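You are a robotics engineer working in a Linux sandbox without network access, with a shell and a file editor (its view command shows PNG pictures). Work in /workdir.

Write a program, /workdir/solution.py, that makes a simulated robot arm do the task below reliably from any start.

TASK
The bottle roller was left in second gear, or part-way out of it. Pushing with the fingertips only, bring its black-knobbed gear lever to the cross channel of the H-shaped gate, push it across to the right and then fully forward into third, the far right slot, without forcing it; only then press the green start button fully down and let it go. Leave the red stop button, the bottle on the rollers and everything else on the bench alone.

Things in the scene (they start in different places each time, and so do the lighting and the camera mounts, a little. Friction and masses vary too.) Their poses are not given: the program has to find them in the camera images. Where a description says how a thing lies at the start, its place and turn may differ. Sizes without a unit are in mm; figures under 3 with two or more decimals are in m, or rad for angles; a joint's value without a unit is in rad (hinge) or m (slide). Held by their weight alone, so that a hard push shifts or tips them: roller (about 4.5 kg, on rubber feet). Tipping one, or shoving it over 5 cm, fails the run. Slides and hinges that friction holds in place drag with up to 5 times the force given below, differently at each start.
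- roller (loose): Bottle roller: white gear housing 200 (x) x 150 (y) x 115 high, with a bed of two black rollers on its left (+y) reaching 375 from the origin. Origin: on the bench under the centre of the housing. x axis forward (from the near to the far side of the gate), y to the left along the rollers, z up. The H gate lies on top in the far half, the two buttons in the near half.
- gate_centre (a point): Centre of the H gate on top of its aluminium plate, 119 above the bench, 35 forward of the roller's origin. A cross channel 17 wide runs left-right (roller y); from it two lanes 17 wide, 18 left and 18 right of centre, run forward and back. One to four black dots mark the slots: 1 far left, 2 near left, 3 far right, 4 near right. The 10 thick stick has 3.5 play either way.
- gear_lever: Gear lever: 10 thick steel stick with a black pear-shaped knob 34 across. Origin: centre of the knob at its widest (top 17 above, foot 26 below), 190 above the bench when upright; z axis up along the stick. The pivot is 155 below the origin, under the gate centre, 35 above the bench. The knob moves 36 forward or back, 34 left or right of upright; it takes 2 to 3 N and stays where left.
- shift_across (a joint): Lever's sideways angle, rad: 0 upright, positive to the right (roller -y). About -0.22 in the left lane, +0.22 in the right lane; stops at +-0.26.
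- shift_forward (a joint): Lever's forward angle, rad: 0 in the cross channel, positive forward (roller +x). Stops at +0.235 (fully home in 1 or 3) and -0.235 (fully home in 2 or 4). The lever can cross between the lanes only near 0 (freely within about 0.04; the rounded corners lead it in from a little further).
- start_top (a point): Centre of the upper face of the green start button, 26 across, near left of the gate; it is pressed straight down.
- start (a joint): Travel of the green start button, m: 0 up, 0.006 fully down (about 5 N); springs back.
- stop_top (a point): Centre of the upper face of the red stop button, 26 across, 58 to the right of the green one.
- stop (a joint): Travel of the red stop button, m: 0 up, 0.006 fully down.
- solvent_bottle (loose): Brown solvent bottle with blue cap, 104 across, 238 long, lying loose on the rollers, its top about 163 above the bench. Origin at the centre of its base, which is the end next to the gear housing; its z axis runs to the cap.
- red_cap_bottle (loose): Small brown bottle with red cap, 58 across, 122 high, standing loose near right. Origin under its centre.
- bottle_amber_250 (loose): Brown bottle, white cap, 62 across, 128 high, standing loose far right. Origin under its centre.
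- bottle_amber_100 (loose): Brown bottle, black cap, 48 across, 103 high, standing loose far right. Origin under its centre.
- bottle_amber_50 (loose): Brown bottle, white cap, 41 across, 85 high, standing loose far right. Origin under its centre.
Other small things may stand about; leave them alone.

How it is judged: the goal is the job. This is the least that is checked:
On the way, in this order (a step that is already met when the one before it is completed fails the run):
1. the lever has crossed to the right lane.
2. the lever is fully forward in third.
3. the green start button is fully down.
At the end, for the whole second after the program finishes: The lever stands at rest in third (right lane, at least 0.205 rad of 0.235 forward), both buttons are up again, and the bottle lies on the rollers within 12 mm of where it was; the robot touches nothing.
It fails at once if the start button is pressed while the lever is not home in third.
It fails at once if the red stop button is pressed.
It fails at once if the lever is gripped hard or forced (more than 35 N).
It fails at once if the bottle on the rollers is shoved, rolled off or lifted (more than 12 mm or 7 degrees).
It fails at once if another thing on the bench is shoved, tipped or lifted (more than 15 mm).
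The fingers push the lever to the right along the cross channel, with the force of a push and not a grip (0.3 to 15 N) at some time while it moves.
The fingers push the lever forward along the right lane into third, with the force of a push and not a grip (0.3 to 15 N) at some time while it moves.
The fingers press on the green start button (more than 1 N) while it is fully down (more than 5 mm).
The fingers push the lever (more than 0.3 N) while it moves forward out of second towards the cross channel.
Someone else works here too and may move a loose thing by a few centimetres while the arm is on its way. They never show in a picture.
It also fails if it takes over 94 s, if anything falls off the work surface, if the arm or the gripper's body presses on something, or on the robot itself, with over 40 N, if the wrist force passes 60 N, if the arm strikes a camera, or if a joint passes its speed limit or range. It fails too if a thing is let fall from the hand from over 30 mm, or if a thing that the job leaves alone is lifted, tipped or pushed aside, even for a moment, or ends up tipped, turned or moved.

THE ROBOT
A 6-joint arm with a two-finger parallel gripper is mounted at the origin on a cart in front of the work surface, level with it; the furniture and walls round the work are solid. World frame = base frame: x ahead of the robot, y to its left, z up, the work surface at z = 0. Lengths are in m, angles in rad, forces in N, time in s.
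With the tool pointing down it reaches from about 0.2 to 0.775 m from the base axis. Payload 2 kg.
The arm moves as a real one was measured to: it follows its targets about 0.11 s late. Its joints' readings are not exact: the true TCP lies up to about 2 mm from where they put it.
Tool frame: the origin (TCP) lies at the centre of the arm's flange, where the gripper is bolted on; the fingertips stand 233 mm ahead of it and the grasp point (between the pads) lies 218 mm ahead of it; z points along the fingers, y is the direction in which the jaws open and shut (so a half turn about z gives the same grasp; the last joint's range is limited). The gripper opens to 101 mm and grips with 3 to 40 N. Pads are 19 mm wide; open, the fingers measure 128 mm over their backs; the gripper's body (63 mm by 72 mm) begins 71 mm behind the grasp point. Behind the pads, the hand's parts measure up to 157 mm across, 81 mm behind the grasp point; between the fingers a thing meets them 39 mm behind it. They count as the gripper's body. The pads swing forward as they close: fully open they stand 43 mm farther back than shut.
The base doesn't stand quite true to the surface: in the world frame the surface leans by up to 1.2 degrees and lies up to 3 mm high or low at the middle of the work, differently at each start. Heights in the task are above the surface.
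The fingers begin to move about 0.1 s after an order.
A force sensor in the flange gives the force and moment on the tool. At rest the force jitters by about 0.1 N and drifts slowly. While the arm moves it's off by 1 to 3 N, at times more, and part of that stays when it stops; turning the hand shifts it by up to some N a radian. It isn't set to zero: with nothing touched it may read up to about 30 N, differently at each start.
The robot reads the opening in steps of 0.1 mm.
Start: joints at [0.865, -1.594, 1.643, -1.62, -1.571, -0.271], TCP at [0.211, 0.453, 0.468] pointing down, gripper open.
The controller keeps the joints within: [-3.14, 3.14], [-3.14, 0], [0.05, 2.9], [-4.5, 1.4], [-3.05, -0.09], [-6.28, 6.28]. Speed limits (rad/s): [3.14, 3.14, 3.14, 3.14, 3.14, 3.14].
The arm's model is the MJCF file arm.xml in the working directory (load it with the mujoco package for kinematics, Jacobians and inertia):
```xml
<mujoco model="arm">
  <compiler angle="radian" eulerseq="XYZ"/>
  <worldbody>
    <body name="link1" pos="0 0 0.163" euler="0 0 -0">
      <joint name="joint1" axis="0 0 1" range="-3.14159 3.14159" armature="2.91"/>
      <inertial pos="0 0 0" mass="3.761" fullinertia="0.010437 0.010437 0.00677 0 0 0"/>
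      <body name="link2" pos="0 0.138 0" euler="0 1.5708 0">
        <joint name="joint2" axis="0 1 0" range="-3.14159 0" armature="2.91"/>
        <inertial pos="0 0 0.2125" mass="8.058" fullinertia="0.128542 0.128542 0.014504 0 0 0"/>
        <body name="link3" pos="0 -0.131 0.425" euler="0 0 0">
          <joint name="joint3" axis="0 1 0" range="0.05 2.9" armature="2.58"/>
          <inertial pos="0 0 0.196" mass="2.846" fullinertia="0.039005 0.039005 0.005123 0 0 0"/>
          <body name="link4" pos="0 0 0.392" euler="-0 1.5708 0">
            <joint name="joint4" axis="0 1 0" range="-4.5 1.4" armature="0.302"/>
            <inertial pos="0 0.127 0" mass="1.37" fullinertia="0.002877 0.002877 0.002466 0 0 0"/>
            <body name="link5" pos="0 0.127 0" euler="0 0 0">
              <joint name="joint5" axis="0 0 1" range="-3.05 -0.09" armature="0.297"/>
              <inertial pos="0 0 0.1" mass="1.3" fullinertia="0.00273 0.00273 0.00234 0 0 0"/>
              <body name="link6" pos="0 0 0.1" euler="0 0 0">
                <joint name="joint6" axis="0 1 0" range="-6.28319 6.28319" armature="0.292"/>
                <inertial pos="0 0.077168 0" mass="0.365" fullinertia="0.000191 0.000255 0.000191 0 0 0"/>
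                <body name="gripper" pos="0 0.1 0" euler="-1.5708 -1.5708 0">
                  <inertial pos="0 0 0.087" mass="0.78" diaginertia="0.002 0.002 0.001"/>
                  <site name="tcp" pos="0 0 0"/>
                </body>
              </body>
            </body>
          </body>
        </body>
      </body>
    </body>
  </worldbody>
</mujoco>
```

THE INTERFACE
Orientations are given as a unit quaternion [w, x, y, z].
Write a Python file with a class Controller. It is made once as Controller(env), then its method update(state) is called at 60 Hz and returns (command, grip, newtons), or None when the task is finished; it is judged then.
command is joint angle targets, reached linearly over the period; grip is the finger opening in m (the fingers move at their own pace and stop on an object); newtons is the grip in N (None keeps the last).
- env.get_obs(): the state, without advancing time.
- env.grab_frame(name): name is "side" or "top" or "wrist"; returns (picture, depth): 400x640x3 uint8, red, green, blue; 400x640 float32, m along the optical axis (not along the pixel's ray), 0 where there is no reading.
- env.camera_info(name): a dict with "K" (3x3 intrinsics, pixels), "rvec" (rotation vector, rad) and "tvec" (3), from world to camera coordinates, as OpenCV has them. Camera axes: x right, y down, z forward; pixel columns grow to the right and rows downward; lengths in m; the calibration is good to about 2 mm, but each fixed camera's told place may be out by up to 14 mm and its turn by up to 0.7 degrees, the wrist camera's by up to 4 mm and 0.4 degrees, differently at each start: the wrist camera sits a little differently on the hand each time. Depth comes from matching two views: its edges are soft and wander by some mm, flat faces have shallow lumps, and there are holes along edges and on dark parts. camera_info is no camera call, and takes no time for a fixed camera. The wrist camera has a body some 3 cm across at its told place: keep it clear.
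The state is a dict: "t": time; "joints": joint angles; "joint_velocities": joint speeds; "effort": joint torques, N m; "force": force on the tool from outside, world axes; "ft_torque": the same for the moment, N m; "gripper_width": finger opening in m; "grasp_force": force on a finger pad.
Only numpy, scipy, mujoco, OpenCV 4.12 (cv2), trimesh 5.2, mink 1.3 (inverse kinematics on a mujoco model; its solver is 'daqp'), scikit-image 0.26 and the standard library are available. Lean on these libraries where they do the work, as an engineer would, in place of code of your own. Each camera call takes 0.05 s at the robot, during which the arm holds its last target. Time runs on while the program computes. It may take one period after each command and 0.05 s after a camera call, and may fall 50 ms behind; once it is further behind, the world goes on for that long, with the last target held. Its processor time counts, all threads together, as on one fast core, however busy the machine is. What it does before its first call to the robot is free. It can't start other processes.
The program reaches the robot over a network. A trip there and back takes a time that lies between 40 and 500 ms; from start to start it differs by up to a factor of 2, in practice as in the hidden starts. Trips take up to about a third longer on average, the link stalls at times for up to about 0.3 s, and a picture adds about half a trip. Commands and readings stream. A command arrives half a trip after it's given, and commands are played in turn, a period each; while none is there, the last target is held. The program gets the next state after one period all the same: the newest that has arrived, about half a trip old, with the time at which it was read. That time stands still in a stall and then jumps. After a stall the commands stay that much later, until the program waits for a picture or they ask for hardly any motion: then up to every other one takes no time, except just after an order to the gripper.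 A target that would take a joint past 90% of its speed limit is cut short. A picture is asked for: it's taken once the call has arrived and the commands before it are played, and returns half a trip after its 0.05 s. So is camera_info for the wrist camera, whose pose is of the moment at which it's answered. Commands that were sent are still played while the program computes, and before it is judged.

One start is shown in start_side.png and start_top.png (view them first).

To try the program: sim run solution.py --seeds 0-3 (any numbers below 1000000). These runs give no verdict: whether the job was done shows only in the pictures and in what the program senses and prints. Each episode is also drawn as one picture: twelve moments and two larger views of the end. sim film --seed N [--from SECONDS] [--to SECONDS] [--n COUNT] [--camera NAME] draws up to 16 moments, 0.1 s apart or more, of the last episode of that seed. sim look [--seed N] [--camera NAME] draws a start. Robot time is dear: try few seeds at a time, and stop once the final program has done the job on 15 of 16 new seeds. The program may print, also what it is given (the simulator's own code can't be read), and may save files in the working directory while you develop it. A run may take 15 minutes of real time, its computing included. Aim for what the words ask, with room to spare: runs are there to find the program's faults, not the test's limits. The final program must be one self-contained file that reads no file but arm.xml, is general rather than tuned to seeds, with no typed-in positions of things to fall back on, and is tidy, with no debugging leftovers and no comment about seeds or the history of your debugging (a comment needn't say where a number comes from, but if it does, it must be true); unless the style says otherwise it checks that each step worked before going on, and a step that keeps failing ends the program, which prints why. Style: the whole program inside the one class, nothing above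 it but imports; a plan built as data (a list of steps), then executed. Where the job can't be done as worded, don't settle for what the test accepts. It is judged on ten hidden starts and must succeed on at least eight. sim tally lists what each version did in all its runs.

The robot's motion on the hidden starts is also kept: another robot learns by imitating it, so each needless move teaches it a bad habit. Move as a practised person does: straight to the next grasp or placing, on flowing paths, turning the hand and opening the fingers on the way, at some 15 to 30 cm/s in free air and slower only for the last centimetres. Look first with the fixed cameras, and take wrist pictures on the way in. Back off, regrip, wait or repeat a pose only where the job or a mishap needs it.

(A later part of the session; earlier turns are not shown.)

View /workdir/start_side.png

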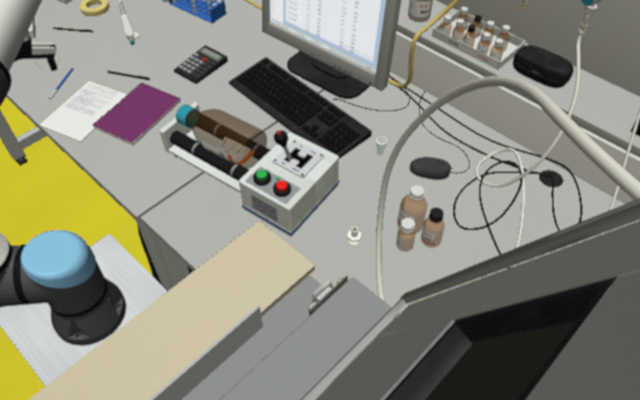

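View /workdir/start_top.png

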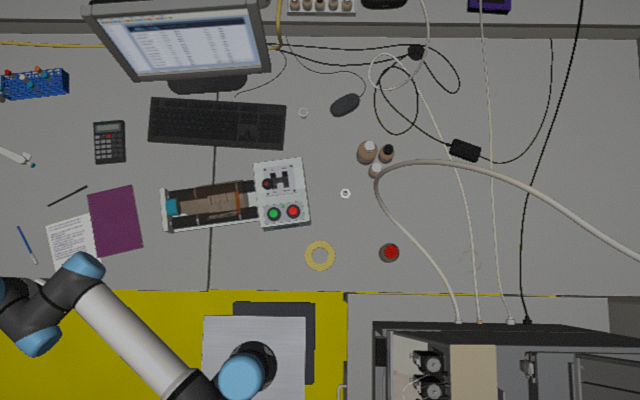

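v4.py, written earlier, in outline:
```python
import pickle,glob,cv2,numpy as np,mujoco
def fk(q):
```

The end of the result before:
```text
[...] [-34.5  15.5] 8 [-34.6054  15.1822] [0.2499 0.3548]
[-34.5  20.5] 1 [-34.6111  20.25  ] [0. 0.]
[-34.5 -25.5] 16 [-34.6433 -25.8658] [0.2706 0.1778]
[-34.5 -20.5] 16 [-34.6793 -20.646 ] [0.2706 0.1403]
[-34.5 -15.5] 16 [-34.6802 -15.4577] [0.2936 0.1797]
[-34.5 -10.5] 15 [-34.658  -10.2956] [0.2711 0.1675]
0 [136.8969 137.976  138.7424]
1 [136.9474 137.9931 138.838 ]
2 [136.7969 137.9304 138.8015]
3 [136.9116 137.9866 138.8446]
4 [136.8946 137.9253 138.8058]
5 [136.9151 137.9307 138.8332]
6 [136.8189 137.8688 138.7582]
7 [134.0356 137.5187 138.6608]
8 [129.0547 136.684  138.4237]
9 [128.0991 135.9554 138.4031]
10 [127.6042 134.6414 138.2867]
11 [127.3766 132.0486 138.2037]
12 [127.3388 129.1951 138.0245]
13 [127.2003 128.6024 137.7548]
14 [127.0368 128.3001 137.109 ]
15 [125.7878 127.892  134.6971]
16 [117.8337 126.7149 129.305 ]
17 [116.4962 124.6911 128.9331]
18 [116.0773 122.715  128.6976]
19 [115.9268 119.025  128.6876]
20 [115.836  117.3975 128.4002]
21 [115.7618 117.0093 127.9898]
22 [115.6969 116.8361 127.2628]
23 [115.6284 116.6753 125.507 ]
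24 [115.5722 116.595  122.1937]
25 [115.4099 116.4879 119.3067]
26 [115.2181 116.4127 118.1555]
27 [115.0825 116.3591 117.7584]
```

```bash
cd /workdir; cat > solution.py <<'E'
import cv2
import mink
import mujoco
import numpy as np
from scipy.spatial.transform import Rotation


class Controller:
    """Shifts the bottle roller from second into third and presses its start button.

    The shut fingertips are used as one flat pusher. The fixed cameras give the roller's rough
    place; the wrist camera gives the gate, the lever and the button, and checks every push.
    Lengths are in m. "Local" points are in the roller's frame: x forward, y left, z up.
    """

    class Mishap(Exception):
        """A step did not work; the message says why."""

    RATE = 60
    TRIES = 3

    # Hand, in the tool frame, with the fingers shut.
    REACH = 0.233                              # flange to fingertips
    TIP_HALF = np.array([0.0095, 0.0135])      # half size of the two fingertips together
    TIP_FACE_X, TIP_SHOULDER_Z = 0.0080, 0.2022  # their front and upper faces as the depth shows them
    GRIP_N = 20.0

    # Roller.
    HOUSING_Z = 0.115
    GATE = np.array([0.035, 0.0, 0.119])
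    PIVOT = np.array([0.035, 0.0, 0.035])
    STICK, KNOB_R = 0.155, 0.017
    LANE, HOME = 0.22, 0.235
    BUTTON_R, BUTTON_GAP, BUTTON_TRAVEL = 0.013, 0.058, 0.006
    BUTTON_ROW_X = -0.065
    # The gate plate's screws and gear dots, from the gate centre.
    SCREWS = [(x, y) for x in (-0.038, 0.038) for y in (-0.040, 0.040)]
    DOTS = [(x, y + 0.0052 * (i - (n - 1) / 2))
            for n, x, y in ((1, 0.0345, 0.018), (2, -0.0345, 0.018),
                            (3, 0.0345, -0.018), (4, -0.0345, -0.018)) for i in range(n)]

    # Motion.
    VIEWPOINT = np.array([-0.025, 0.095, 0.255])   # fingertips, local: gate and buttons in view
    CLEARANCE = 0.008                              # kept to the knob when going round it
    OVERLAP = 0.013                                # fingertips below the knob's centre
    V_TRAVEL, V_NEAR, V_ROUND, V_PUSH, V_SEAT, V_FEEL = 0.28, 0.16, 0.10, 0.045, 0.012, 0.003
    BUMP_N, JAM_N, BOTTOM_N = 15.0, 25.0, 8.0

    def __init__(self, env):
        self.env = env
        self.arm = mink.Configuration(mujoco.MjModel.from_xml_path("arm.xml"))
        self.gauge = mink.Configuration(self.arm.model)
        self.ik_task = mink.FrameTask("tcp", "site", position_cost=1.0, orientation_cost=0.5)
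        self.ik_limits = [mink.ConfigurationLimit(self.arm.model)]

        self.state = env.get_obs()
        self.forces = [self.state["force"]]
        self.arm.update(self.state["joints"])
        hand = self.hand_pose(self.state["joints"])
        self.tip = self.apply(hand, [0, 0, self.REACH])   # commanded fingertip point and heading
        self.yaw = self.heading(hand)
        info = env.camera_info("wrist")
        self.wrist_K = info["K"]
        self.mount = np.linalg.inv(hand) @ self.camera_pose(info)
        self.mount_checked = False

        self.roller = None    # world from local
        self.knob = None      # local
        self.button = None    # local
        self.plan = [
            {"name": "find the roller", "do": self.survey},
            {"name": "approach and look at the gate", "do": self.approach},
            {"name": "push the lever to the cross channel", "do": self.shift,
             "args": {"axis": 0, "goal": 0.0, "within": 0.025}},
            {"name": "push the lever across to the right lane", "do": self.shift,
             "args": {"axis": 1, "goal": self.LANE, "within": 0.03}, "back_on_failure": True},
            {"name": "push the lever home into third", "do": self.shift,
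             "args": {"axis": 0, "goal": self.HOME, "within": 0.015}, "back_on_failure": True},
            {"name": "press and release the start button", "do": self.press},
        ]
        self.commands = self.execute()

    def update(self, state):
        self.state = state
        self.forces = self.forces[-5:] + [state["force"]]
        joints = next(self.commands, None)
        return None if joints is None else (joints, 0.0, self.GRIP_N)

    def execute(self):
        """Runs the plan. A failed step is tried again, if need be after the one before it."""
        failures = [0] * len(self.plan)
        index = 0
        while index < len(self.plan):
            step = self.plan[index]
            try:
                yield from step["do"](**step.get("args", {}))
                index += 1
            except self.Mishap as why:
                failures[index] += 1
                print(f"Could not {step['name']}: {why}")
                if failures[index] == self.TRIES:
                    print(f"Giving up after {self.TRIES} tries.")
                    yield from self.withdraw()
                    return
                if step.get("back_on_failure"):
                    index -= 1
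        print("The lever is in third and the start button has been pressed.")

    # ---------------------------------------------------------------- steps

    def survey(self):
        """Places the roller roughly from its two buttons in the fixed cameras."""
        pairs = [self.find_button_pair(name) for name in ("top", "side")]
        pairs = [pair for pair in pairs if pair is not None]
        if not pairs:
            raise self.Mishap("no fixed camera shows the two buttons")
        if np.linalg.norm(pairs[0][0] - pairs[-1][0]) > 0.06:
            pairs = pairs[:1]
        green, red = np.mean(pairs, axis=0)
        left = green - red
        self.roller = self.planar(0, 0, np.arctan2(-left[0], left[1]))
        self.roller[:2, 3] = (green + red)[:2] / 2 - self.BUTTON_ROW_X * self.roller[:2, 0]
        yield from self.hold(1)

    def approach(self):
        """Goes to the viewpoint and measures the gate, the lever and the start button."""
        yield from self.move([(self.VIEWPOINT, self.V_TRAVEL)], blend=0.7, limit=self.JAM_N)
        view = yield from self.wrist_view()
        try:
            self.locate_gate(view, search=0.08, turn=0.36)
        except self.Mishap:
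            self.relocate_by_buttons(view)
            raise
        self.locate_knob(view)
        self.locate_button(view)

    def shift(self, axis, goal, within):
        """Pushes the knob forward or back (axis 0) or sideways (axis 1) to the goal angle."""
        if self.knob is None:
            yield from self.look()
        angles = self.lever_angles()
        if abs(angles[axis] - goal) <= within:
            return
        start = self.knob
        stroke = np.tile(angles, (6, 1))
        stroke[:, axis] = np.linspace(angles[axis], goal, len(stroke))
        knobs = np.array([self.knob_at(*pair) for pair in stroke])
        knobs[:, 1 - axis] = start[1 - axis]
        direction = np.eye(3)[axis] * np.sign(knobs[-1, axis] - start[axis])
        tips = knobs - direction * (self.KNOB_R + self.TIP_HALF[axis]) - [0, 0, self.OVERLAP]

        path = self.route_to(tips[0] - direction * self.CLEARANCE)
        path += [(tip, self.V_PUSH) for tip in tips]
        if goal == self.HOME:
            path[-1] = (tips[-1] + (tips[-2] - tips[-1]) / 2, self.V_PUSH)
            path.append((tips[-1], self.V_SEAT))
        self.knob = None
        yield from self.move(path, blend=0.25, limit=self.JAM_N)
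        yield from self.look()
        reached = self.lever_angles()[axis]
        if abs(reached - goal) > within:
            raise self.Mishap(f"the lever stands at {reached:.3f} rad, not {goal:.3f}")

    def press(self):
        """Presses the start button until its stop is felt, then lifts off."""
        forward, across = self.lever_angles()
        if forward < self.HOME - 0.02 or across < self.LANE - 0.05:
            raise self.Mishap("the lever is not home in third")
        up = np.array([0.0, 0.0, 1.0])
        above = self.button + 0.004 * up
        yield from self.move([(self.button + 0.018 * up, self.V_NEAR), (above, self.V_PUSH)],
                             blend=0.3, limit=self.JAM_N, then=[
                                 (self.button - (self.BUTTON_TRAVEL - 0.001) * up, self.V_SEAT)])

    def withdraw(self):
        """Lifts the hand clear of the roller."""
        if self.roller is not None:
            here = self.local_tip()
            yield from self.move([([here[0], here[1], max(here[2], self.VIEWPOINT[2])], self.V_ROUND)],
                                 blend=0.3)

    # ---------------------------------------------------------------- motion

    def route_to(self, standoff):
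        """Waypoints to a point beside the knob: down from above it, or round it."""
        here = self.local_tip()
        over_knob = self.knob[2] + self.KNOB_R + self.CLEARANCE
        if here[2] > over_knob:
            return [([standoff[0], standoff[1], over_knob], self.V_NEAR), (standoff, self.V_ROUND)]

        def bearing(point):
            return complex(*(point[:2] - self.knob[:2]))

        corners = []
        for angle in np.radians(np.arange(15, 360, 30)):
            outward = np.array([np.cos(angle), np.sin(angle)])
            offset = np.sign(outward) * self.TIP_HALF + outward * (self.KNOB_R + self.CLEARANCE)
            corners.append(np.append(self.knob[:2] + offset, standoff[2]))
        sweep = np.angle(bearing(standoff) / bearing(here))
        if abs(sweep) < 0.3:
            return []
        passed = [(np.angle(bearing(corner) / bearing(here)) / sweep, corner) for corner in corners]
        passed = sorted((item for item in passed if 0 < item[0] < 1), key=lambda item: item[0])
        return [(corner, self.V_ROUND) for _, corner in passed] + [(standoff, self.V_ROUND)]

    def trajectory(self, path, blend):
        """Samples (local point, speed) waypoints at the control rate, with corners and speed
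        changes blended over the given time. Rows are the fingertips' x, y, z and heading."""
        points = np.array([self.tip] + [self.apply(self.roller, point) for point, _ in path])
        spans = np.linalg.norm(np.diff(points, axis=0), axis=1) / [speed for _, speed in path]
        times = np.append(0, np.cumsum(spans + 1e-6))
        turn = np.angle(np.exp(1j * (self.heading(self.roller) - self.yaw)))
        times *= max(1.0, abs(turn) / times[-1])      # the hand turns at 1 rad/s at most
        knots = np.column_stack([points, self.yaw + turn * times / times[-1]])
        window = np.hanning(int(blend * self.RATE) + 2)[1:-1]
        clock = np.arange(1 - len(window), times[-1] * self.RATE + len(window)) / self.RATE
        return np.column_stack([np.convolve(np.interp(clock, times, column), window / window.sum(), "valid")
                                for column in knots.T])

    def move(self, path, blend, limit=np.inf):
        """Follows the waypoints. If the force passes the limit, backs off the way it came."""
        rest = self.force()
        samples = self.trajectory(path, blend)
        for index, sample in enumerate(samples):
            load = np.linalg.norm(self.force() - rest)
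            if load > limit:
                yield from self.back_off(samples[:index + 1])
                raise self.Mishap(f"the hand met {load:.0f} N")
            yield self.command(sample)

    def back_off(self, samples):
        """Returns along the samples to 5 mm short of where the arm was stopped."""
        stopped = self.measured_tip()
        distance = np.linalg.norm(samples[:, :3] - stopped, axis=1)
        short = np.flatnonzero(distance[:distance.argmin() + 1] > 0.005)
        target = samples[short[-1] if len(short) else 0, :3]
        yield from self.move([(self.apply(np.linalg.inv(self.roller), target), self.V_NEAR)], blend=0.15)

    def hold(self, ticks):
        for _ in range(ticks):
            yield self.arm.q

    def command(self, sample):
        """Joint targets that put the fingertips at the sample, pointing down."""
        self.tip, self.yaw = sample[:3], sample[3]
        turn = mink.SO3.from_z_radians(self.yaw) @ mink.SO3.from_x_radians(np.pi)
        self.ik_task.set_target(mink.SE3.from_rotation_and_translation(turn, self.tip + [0, 0, self.REACH]))
        for _ in range(2):
            step = mink.solve_ik(self.arm, [self.ik_task], 1.0, "daqp", 1e-8, limits=self.ik_limits)
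            self.arm.integrate_inplace(step, 1.0)
        return self.arm.q

    def force(self):
        return np.mean(self.forces, axis=0)

    def local_tip(self):
        return self.apply(np.linalg.inv(self.roller), self.tip)

    def measured_tip(self):
        return self.apply(self.hand_pose(self.state["joints"]), [0, 0, self.REACH])

    def hand_pose(self, joints):
        self.gauge.update(joints)
        return self.gauge.get_transform_frame_to_world("tcp", "site").as_matrix()

    # ---------------------------------------------------------------- lever

    def knob_at(self, forward, across):
        along = np.cos(forward)
        return self.PIVOT + self.STICK * np.array(
            [np.sin(forward), -along * np.sin(across), along * np.cos(across)])

    def lever_angles(self):
        x, y, z = (self.knob - self.PIVOT) / self.STICK
        return np.array([np.arcsin(x), np.arctan2(-y, z)])

    # ---------------------------------------------------------------- vision

    def look(self):
        """Measures the gate and the lever again from where the hand is."""
        view = yield from self.wrist_view()
        self.locate_gate(view, search=0.04, turn=0.12)
        self.locate_knob(view)

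    def wrist_view(self):
        yield from self.hold(6)
        picture, depth = self.env.grab_frame("wrist")
        hand = self.hand_pose(self.env.get_obs()["joints"])
        cloud = self.unproject(depth, self.wrist_K)
        if not self.mount_checked:
            self.correct_mount(cloud)
        return {"picture": picture, "cloud": cloud, "camera": hand @ self.mount}

    def correct_mount(self, cloud):
        """Shifts the wrist camera's told place so that the fingers appear where they are."""
        x, y, z = self.apply(self.mount, cloud[cloud[..., 2] < 0.21]).T
        face = (abs(z - 0.215) < 0.007) & (abs(y) < 0.007) & (abs(x - self.TIP_FACE_X) < 0.008)
        if face.sum() < 100:
            raise self.Mishap("the shut fingertips are not in the wrist picture")
        dx = np.median(x[face]) - self.TIP_FACE_X
        links = (abs(z - 0.164) < 0.014) & (abs(y) < 0.04) & (abs(x - dx - self.TIP_FACE_X + 0.001) < 0.004)
        dy = np.percentile(y[links], [10, 90]).mean() if links.sum() > 500 else 0.0
        shoulder = (abs(z - 0.2) < 0.01) & (abs(y - dy) < 0.0025) & (abs(x - dx + 0.002) < 0.004)
        dz = np.median(z[shoulder]) - self.TIP_SHOULDER_Z if shoulder.sum() > 20 else 0.0
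        self.mount[:3, 3] -= [dx, dy, dz]
        self.mount_checked = True

    def find_button_pair(self, name):
        picture, depth = self.env.grab_frame(name)
        info = self.env.camera_info(name)
        return self.button_pair(picture, self.apply(self.camera_pose(info), self.unproject(depth, info["K"])))

    def button_pair(self, picture, points):
        """World centres of a green and a red spot that lie as the buttons do, or None."""
        def spots(colour):
            found = [np.median(blob, axis=0) for _, blob in self.blobs(picture, points, colour)]
            return [spot for spot in found if abs(spot[2] - self.HOUSING_Z - 0.02) < 0.04]

        def misfit(pair):
            gap = pair[0] - pair[1]
            return np.hypot(np.linalg.norm(gap[:2]) - self.BUTTON_GAP, gap[2] / 2)

        reds = spots("red")
        best = min(((green, red) for green in spots("green") for red in reds), key=misfit, default=None)
        return best if best is not None and misfit(best) < 0.012 else None

    def relocate_by_buttons(self, view):
        pass

    def locate_gate(self, view, search, turn):
        """Refines the roller's pose: height from the housing's top, place and heading from the
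        H and then from the marks round it, and last the lean of the top."""
        roller = self.roller.copy()
        coarse = view["cloud"][::2, ::2]
        x, y, z = self.apply(np.linalg.inv(roller) @ view["camera"], coarse).reshape(-1, 3).T
        top = (abs(x) < 0.14) & (abs(y) < 0.07) & (abs(z - self.HOUSING_Z) < 0.012)
        if top.sum() < 500:
            raise self.Mishap("the gear housing is not in the wrist picture")
        roller[2, 3] += np.percentile(z[top], 30) - self.HOUSING_Z

        roller = roller @ self.match_gate(view, roller, search, turn)
        roller = roller @ self.fit_top(self.apply(np.linalg.inv(roller) @ view["camera"], coarse))
        self.roller = roller @ self.fit_marks(view, roller)

    def plate_image(self, view, roller, half, pixel):
        """The plate's plane seen square on about the gate centre (columns along x, rows along y):
        its brightness, and where it is in the picture with nothing standing in front of it."""
        side = 2 * round(half / pixel) + 1
        to_camera = np.linalg.inv(view["camera"]) @ roller
        corner = self.GATE - np.array([1, 1, 0]) * (side // 2) * pixel
        warp = self.wrist_K @ np.column_stack([to_camera[:3, :2] * pixel, self.apply(to_camera, corner)])
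        up = np.linalg.inv(to_camera)[2]
        clear = ~(view["cloud"] @ up[:3] + up[3] > self.GATE[2] + 0.03)
        clear = cv2.erode(cv2.medianBlur(clear.astype(np.uint8), 5), np.ones((5, 5)))
        grey = cv2.cvtColor(view["picture"], cv2.COLOR_RGB2GRAY)
        grey, clear = (cv2.warpPerspective(np.float32(image), warp, (side, side),
                                           flags=cv2.INTER_LINEAR | cv2.WARP_INVERSE_MAP)
                       for image in (grey, clear))
        return grey, clear > 0.99

    def match_gate(self, view, roller, search, turn):
        """The correction to the roller's pose that lays a drawing of the H on the picture."""
        pixel, half = 0.001, 44
        grey, clear = self.plate_image(view, roller, search + half * pixel, pixel)
        if clear.sum() < 2000:
            raise self.Mishap("the gate is hidden")
        dark, light = np.percentile(grey[clear], [2, 75])
        image = np.float32(np.clip((light - grey) / (light - dark + 1) - 0.5, -0.25, 0.25) * clear)
        x, y = abs(np.mgrid[-half:half + 1, -half:half + 1][::-1] * pixel)
        slots = ((x < 0.0085) & (y < 0.0265)) | ((x < 0.0245) & (abs(y - 0.018) < 0.0085))
        drawing = np.where(slots, 1 / slots.sum(), -1 / (~slots).sum()).astype(np.float32)
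        matches = []
        for angle in np.arange(-turn, turn + 0.01, 0.03):
            spin = cv2.getRotationMatrix2D((half, half), -np.degrees(angle), 1)
            scores = cv2.matchTemplate(image, cv2.warpAffine(drawing, spin, drawing.shape), cv2.TM_CCORR)
            _, score, _, place = cv2.minMaxLoc(scores)
            matches.append((score, place, angle))
        score, place, angle = max(matches)
        if score < 0.15:
            raise self.Mishap("the gate is not in the wrist picture")
        return self.about_gate(*(np.array(place) * pixel - search), angle)

    def fit_top(self, points):
        """The correction that lays the housing's top, round the plate, on the depth points."""
        x, y, z = points.reshape(-1, 3).T
        bare = ((x > -0.03) & (x < 0.093) & (abs(y) < 0.068) & (abs(z - self.HOUSING_Z) < 0.007)
                & ((abs(x - self.GATE[0]) > 0.05) | (abs(y) > 0.052)))
        if bare.sum() < 200:
            raise self.Mishap("too little of the housing's top is in view")
        terms = np.column_stack([x[bare] - self.GATE[0], y[bare], np.ones(bare.sum())])
        rise = z[bare] - self.HOUSING_Z
        keep = np.ones(len(rise), bool)
        for _ in range(3):
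            plane = np.linalg.lstsq(terms[keep], rise[keep], rcond=None)[0]
            error = abs(terms @ plane - rise)
            keep = error <= 3 * np.median(error)
        correction = np.eye(4)
        correction[:3, :3] = Rotation.from_rotvec([plane[1], -plane[0], 0]).as_matrix()
        correction[:3, 3] = self.GATE + [0, 0, plane[2]] - correction[:3, :3] @ self.GATE
        return correction

    def fit_marks(self, view, roller):
        """The correction that lays the plate's screws and dots on the dark spots seen."""
        pixel, half = 0.0005, 0.055
        grey, clear = self.plate_image(view, roller, half, pixel)
        ground = cv2.morphologyEx(grey, cv2.MORPH_CLOSE, np.ones((19, 19)))
        darkness = cv2.GaussianBlur((ground - grey) / (ground + 1), (0, 0), 1.0)
        on_plate = cv2.erode(np.uint8(clear & (ground > 0.6 * np.median(ground[clear]))), np.ones((5, 5)))
        _, _, stats, centres = cv2.connectedComponentsWithStats(np.uint8(darkness > 0.3))
        spots = np.array([centre * pixel - half for centre, stat in zip(centres[1:], stats[1:])
                          if 5 < stat[cv2.CC_STAT_AREA] < 200 and on_plate[round(centre[1]), round(centre[0])]])
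        if len(spots) < 4:
            raise self.Mishap("the marks on the gate plate cannot be made out")
        marks = np.array(self.SCREWS + self.DOTS) @ [1, 1j]
        spots = spots @ [1, 1j]
        spin, offset = 1.0, 0.0
        for gate in (0.004, 0.0025, 0.0012):
            distance = abs((marks * spin + offset)[:, None] - spots)
            paired = distance.min(axis=1) < gate
            model, seen = marks[paired], spots[distance.argmin(axis=1)[paired]]
            if len(model) < 4 or abs(model[:, None] - model).max() < 0.05:
                raise self.Mishap("too few marks on the gate plate are in view")
            spin = np.exp(1j * np.angle(np.vdot(model - model.mean(), seen - seen.mean())))
            offset = seen.mean() - spin * model.mean()
        return self.about_gate(offset.real, offset.imag, np.angle(spin))

    def locate_knob(self, view):
        """Finds the knob from the red inlay on its top, which moves on a sphere about the pivot."""
        camera = np.linalg.inv(self.roller) @ view["camera"]
        radius = self.STICK + self.KNOB_R
        eye = camera[:3, 3] - self.PIVOT
        for pixel, blob in self.blobs(view["picture"], self.apply(camera, view["cloud"]), "red"):
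            ray = camera[:3, :3] @ np.linalg.solve(self.wrist_K, [*pixel, 1])
            ray /= np.linalg.norm(ray)
            half_chord_squared = (eye @ ray) ** 2 - eye @ eye + radius ** 2
            if half_chord_squared < 0:
                continue
            inlay = eye - ray * (eye @ ray + np.sqrt(half_chord_squared))
            agrees = np.linalg.norm(self.PIVOT + inlay - np.median(blob, axis=0)) < 0.008
            if agrees and abs(inlay[:2]).max() < 0.3 * radius:
                self.knob = self.PIVOT + inlay * self.STICK / radius
                return
        raise self.Mishap("the knob is not in the wrist picture")

    def locate_button(self, view):
        """Finds the centre of the green button's upper face."""
        points = self.apply(np.linalg.inv(self.roller) @ view["camera"], view["cloud"])
        for _, blob in self.blobs(view["picture"], points, "green"):
            height = np.percentile(blob[:, 2], 60)
            face = blob[abs(blob[:, 2] - height) < 0.002]
            low, high = np.percentile(face[:, :2], [2, 98], axis=0)
            x, y = (low + high) / 2
            whole = np.all(abs(high - low - 1.8 * self.BUTTON_R) < 0.005)
            if whole and -0.1 < x < 0 and 0 < y < 0.075 and 0 < height - self.HOUSING_Z < 0.04:
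                self.button = np.array([x, y, height])
                return
        raise self.Mishap("the green button is not in full view")

    @staticmethod
    def blobs(picture, points, colour):
        """Patches of the colour, as (centre pixel, 3D points)."""
        hue, saturation, value = cv2.split(cv2.cvtColor(picture, cv2.COLOR_RGB2HSV))
        in_hue = (hue > 50) & (hue < 88) if colour == "green" else (hue < 8) | (hue > 170)
        mask = cv2.medianBlur(np.uint8(in_hue & (saturation > 95) & (value > 55)), 3)
        _, labels, stats, centres = cv2.connectedComponentsWithStats(mask)
        found = []
        for label, (left, top, width, height, area) in enumerate(stats):
            if label > 0 and area >= 30:
                box = np.s_[top:top + height, left:left + width]
                blob = points[box][(labels[box] == label) & np.isfinite(points[box][..., 2])]
                if len(blob) >= 5:
                    found.append((centres[label], blob))
        return found

    # ---------------------------------------------------------------- geometry

    @staticmethod
    def unproject(depth, K):
        """Camera-frame points for every pixel; NaN where there is no reading."""
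        rows, columns = np.indices(depth.shape)
        z = np.where(depth > 0, depth, np.nan)
        return np.dstack([(columns - K[0, 2]) / K[0, 0] * z, (rows - K[1, 2]) / K[1, 1] * z, z])

    @staticmethod
    def camera_pose(info):
        world_to_camera = np.eye(4)
        world_to_camera[:3, :3] = Rotation.from_rotvec(info["rvec"]).as_matrix()
        world_to_camera[:3, 3] = info["tvec"]
        return np.linalg.inv(world_to_camera)

    @staticmethod
    def apply(pose, points):
        return np.asarray(points) @ pose[:3, :3].T + pose[:3, 3]

    @staticmethod
    def heading(pose):
        return np.arctan2(pose[1, 0], pose[0, 0])

    @staticmethod
    def planar(x, y, angle):
        pose = np.eye(4)
        pose[:3, :3] = Rotation.from_euler("z", angle).as_matrix()
        pose[:2, 3] = x, y
        return pose

    def about_gate(self, x, y, angle):
        """A shift in the plate's plane and a turn about the gate centre."""
        return self.planar(self.GATE[0] + x, y, angle) @ self.planar(-self.GATE[0], 0, 0)
E
python - <<'E'
s=open('solution.py').read()
a=s.index('        above = self.button + 0.004');b=s.index('    def withdraw')
s=s[:a]+'''        rest = self.force()
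        yield from self.move([(self.button + 0.018 * up, self.V_NEAR), (self.button + 0.004 * up, self.V_PUSH),
                              (self.button - 0.003 * up, self.V_SEAT), (self.button - 0.007 * up, self.V_FEEL)],
                             blend=0.3, limit=self.JAM_N)
        yield from self.hold(20)
        yield from self.move([(self.button + 0.05 * up, self.V_ROUND)], blend=0.3)
        yield from self.hold(40)

'''+s[b:]
open('solution.py','w').write(s)
E
cat > off.py <<'E'
from v4 import *
import time
from solution import Controller as C
class Env:
    def __init__(s,w):s.w=w
    def get_obs(s):return s.w['st']
    def camera_info(s,n):return s.w['c']
    def grab_frame(s,n):return s.w['f']
for d in D:
  for w in d['w']:
    c=C(Env(w));c.roller=c.planar(d['o'][0]+.02,d['o'][1]-.02,d['yaw']+.1);t=time.time()
    g=c.wrist_view()
    try:
        while 1:next(g)
    except StopIteration as e:v=e.value
    try:
        c.locate_gate(v,.08,.36);print(c.apply(c.roller,c.GATE),'%.4f'%c.heading(c.roller),c.roller[:2,2],end=' ');c.locate_knob(v);print(c.lever_angles(),end=' ');c.locate_button(v);print(c.button,time.time()-t)
    except c.Mishap as e:print(e)
  print()
class E2(Env):
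    def get_obs(s):return s.w['st']
    def camera_info(s,n):return s.w[n][1]
    def grab_frame(s,n):return s.w[n][0]
for f in sorted(glob.glob('data/p*')):
    c=C(E2(pickle.load(open(f,'rb'))));print(c.find_button_pair('top'),c.find_button_pair('side'))
E
python off.py
```

```text
[ 0.5296 -0.011   0.1236] 0.3478 [ 0.0039 -0.0192] [-0.1568 -0.2196] [-0.0653  0.0286  0.1378] 0.046120643615722656
[ 0.529  -0.0118  0.1241] 0.3491 [ 0.0036 -0.0182] [-0.1575 -0.2195] the green button is not in full view
[ 0.5289 -0.0127  0.1241] 0.3488 [ 0.0036 -0.0187] [-0.1574 -0.2196] the green button is not in full view
too few marks on the gate plate are in view

too few marks on the gate plate are in view
[ 0.5386 -0.0884  0.1183] 0.5250 [ 0.0204 -0.    ] [-0.1927 -0.2191] [-0.0657  0.029   0.1377] 0.03070378303527832
[ 0.5384 -0.0895  0.1184] 0.5255 [ 0.0181 -0.0003] [-0.1915 -0.2192] the green button is not in full view
too few marks on the gate plate are in view

[ 0.5798 -0.139   0.1199] -0.0764 [-0.0015 -0.0123] [-0.2274 -0.2278] [-0.0652  0.029   0.1378] 0.028838396072387695
[ 0.5792 -0.1391  0.1198] -0.0753 [-0.0031 -0.0119] [-0.2267 -0.2276] the green button is not in full view
[ 0.5787 -0.1399  0.12  ] -0.0758 [-0.002  -0.0125] the knob is not in the wrist picture
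[ 0.5791 -0.1387  0.1199] -0.0741 [-0.0013 -0.0127] [-0.227  -0.2279] the green button is not in full view

too few marks on the gate plate are in view
[ 0.5742 -0.0644  0.1193] 0.0188 [-0.0165 -0.0117] [-0.2155 -0.2132] [-0.0648  0.0288  0.1377] 0.030698776245117188
[ 0.5739 -0.0651  0.1193] 0.0201 [-0.0177 -0.0112] [-0.2143 -0.2128] the green button is not in full view
too few marks on the gate plate are in view

(array([ 0.4738, -0.0519,  0.1396]), array([ 0.4738, -0.1084,  0.1374])) (array([ 0.4798, -0.048 ,  0.1275]), array([ 0.4785, -0.1047,  0.1293]))
(array([ 0.4281, -0.0959,  0.1306]), array([ 0.4556, -0.146 ,  0.1274])) (array([ 0.4387, -0.1235,  0.1253]), array([ 0.4665, -0.1743,  0.1235]))
(array([ 0.4348, -0.0205,  0.1448]), array([ 0.4523, -0.0762,  0.1463])) (array([ 0.4165, -0.0158,  0.1281]), array([ 0.4356, -0.0715,  0.1271]))
(array([ 0.4935, -0.0982,  0.144 ]), array([ 0.4874, -0.1576,  0.1448])) (array([ 0.49  , -0.094 ,  0.1436]), array([ 0.4852, -0.1508,  0.1417]))
(array([ 0.4587, -0.0153,  0.1234]), array([ 0.4725, -0.0717,  0.1233])) (array([ 0.4564, -0.0296,  0.1359]), array([ 0.4724, -0.0843,  0.1321]))
(array([ 0.4419, -0.0809,  0.1318]), array([ 0.4518, -0.1377,  0.1308])) (array([ 0.4351, -0.0787,  0.1411]), array([ 0.4451, -0.1354,  0.1396]))
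```

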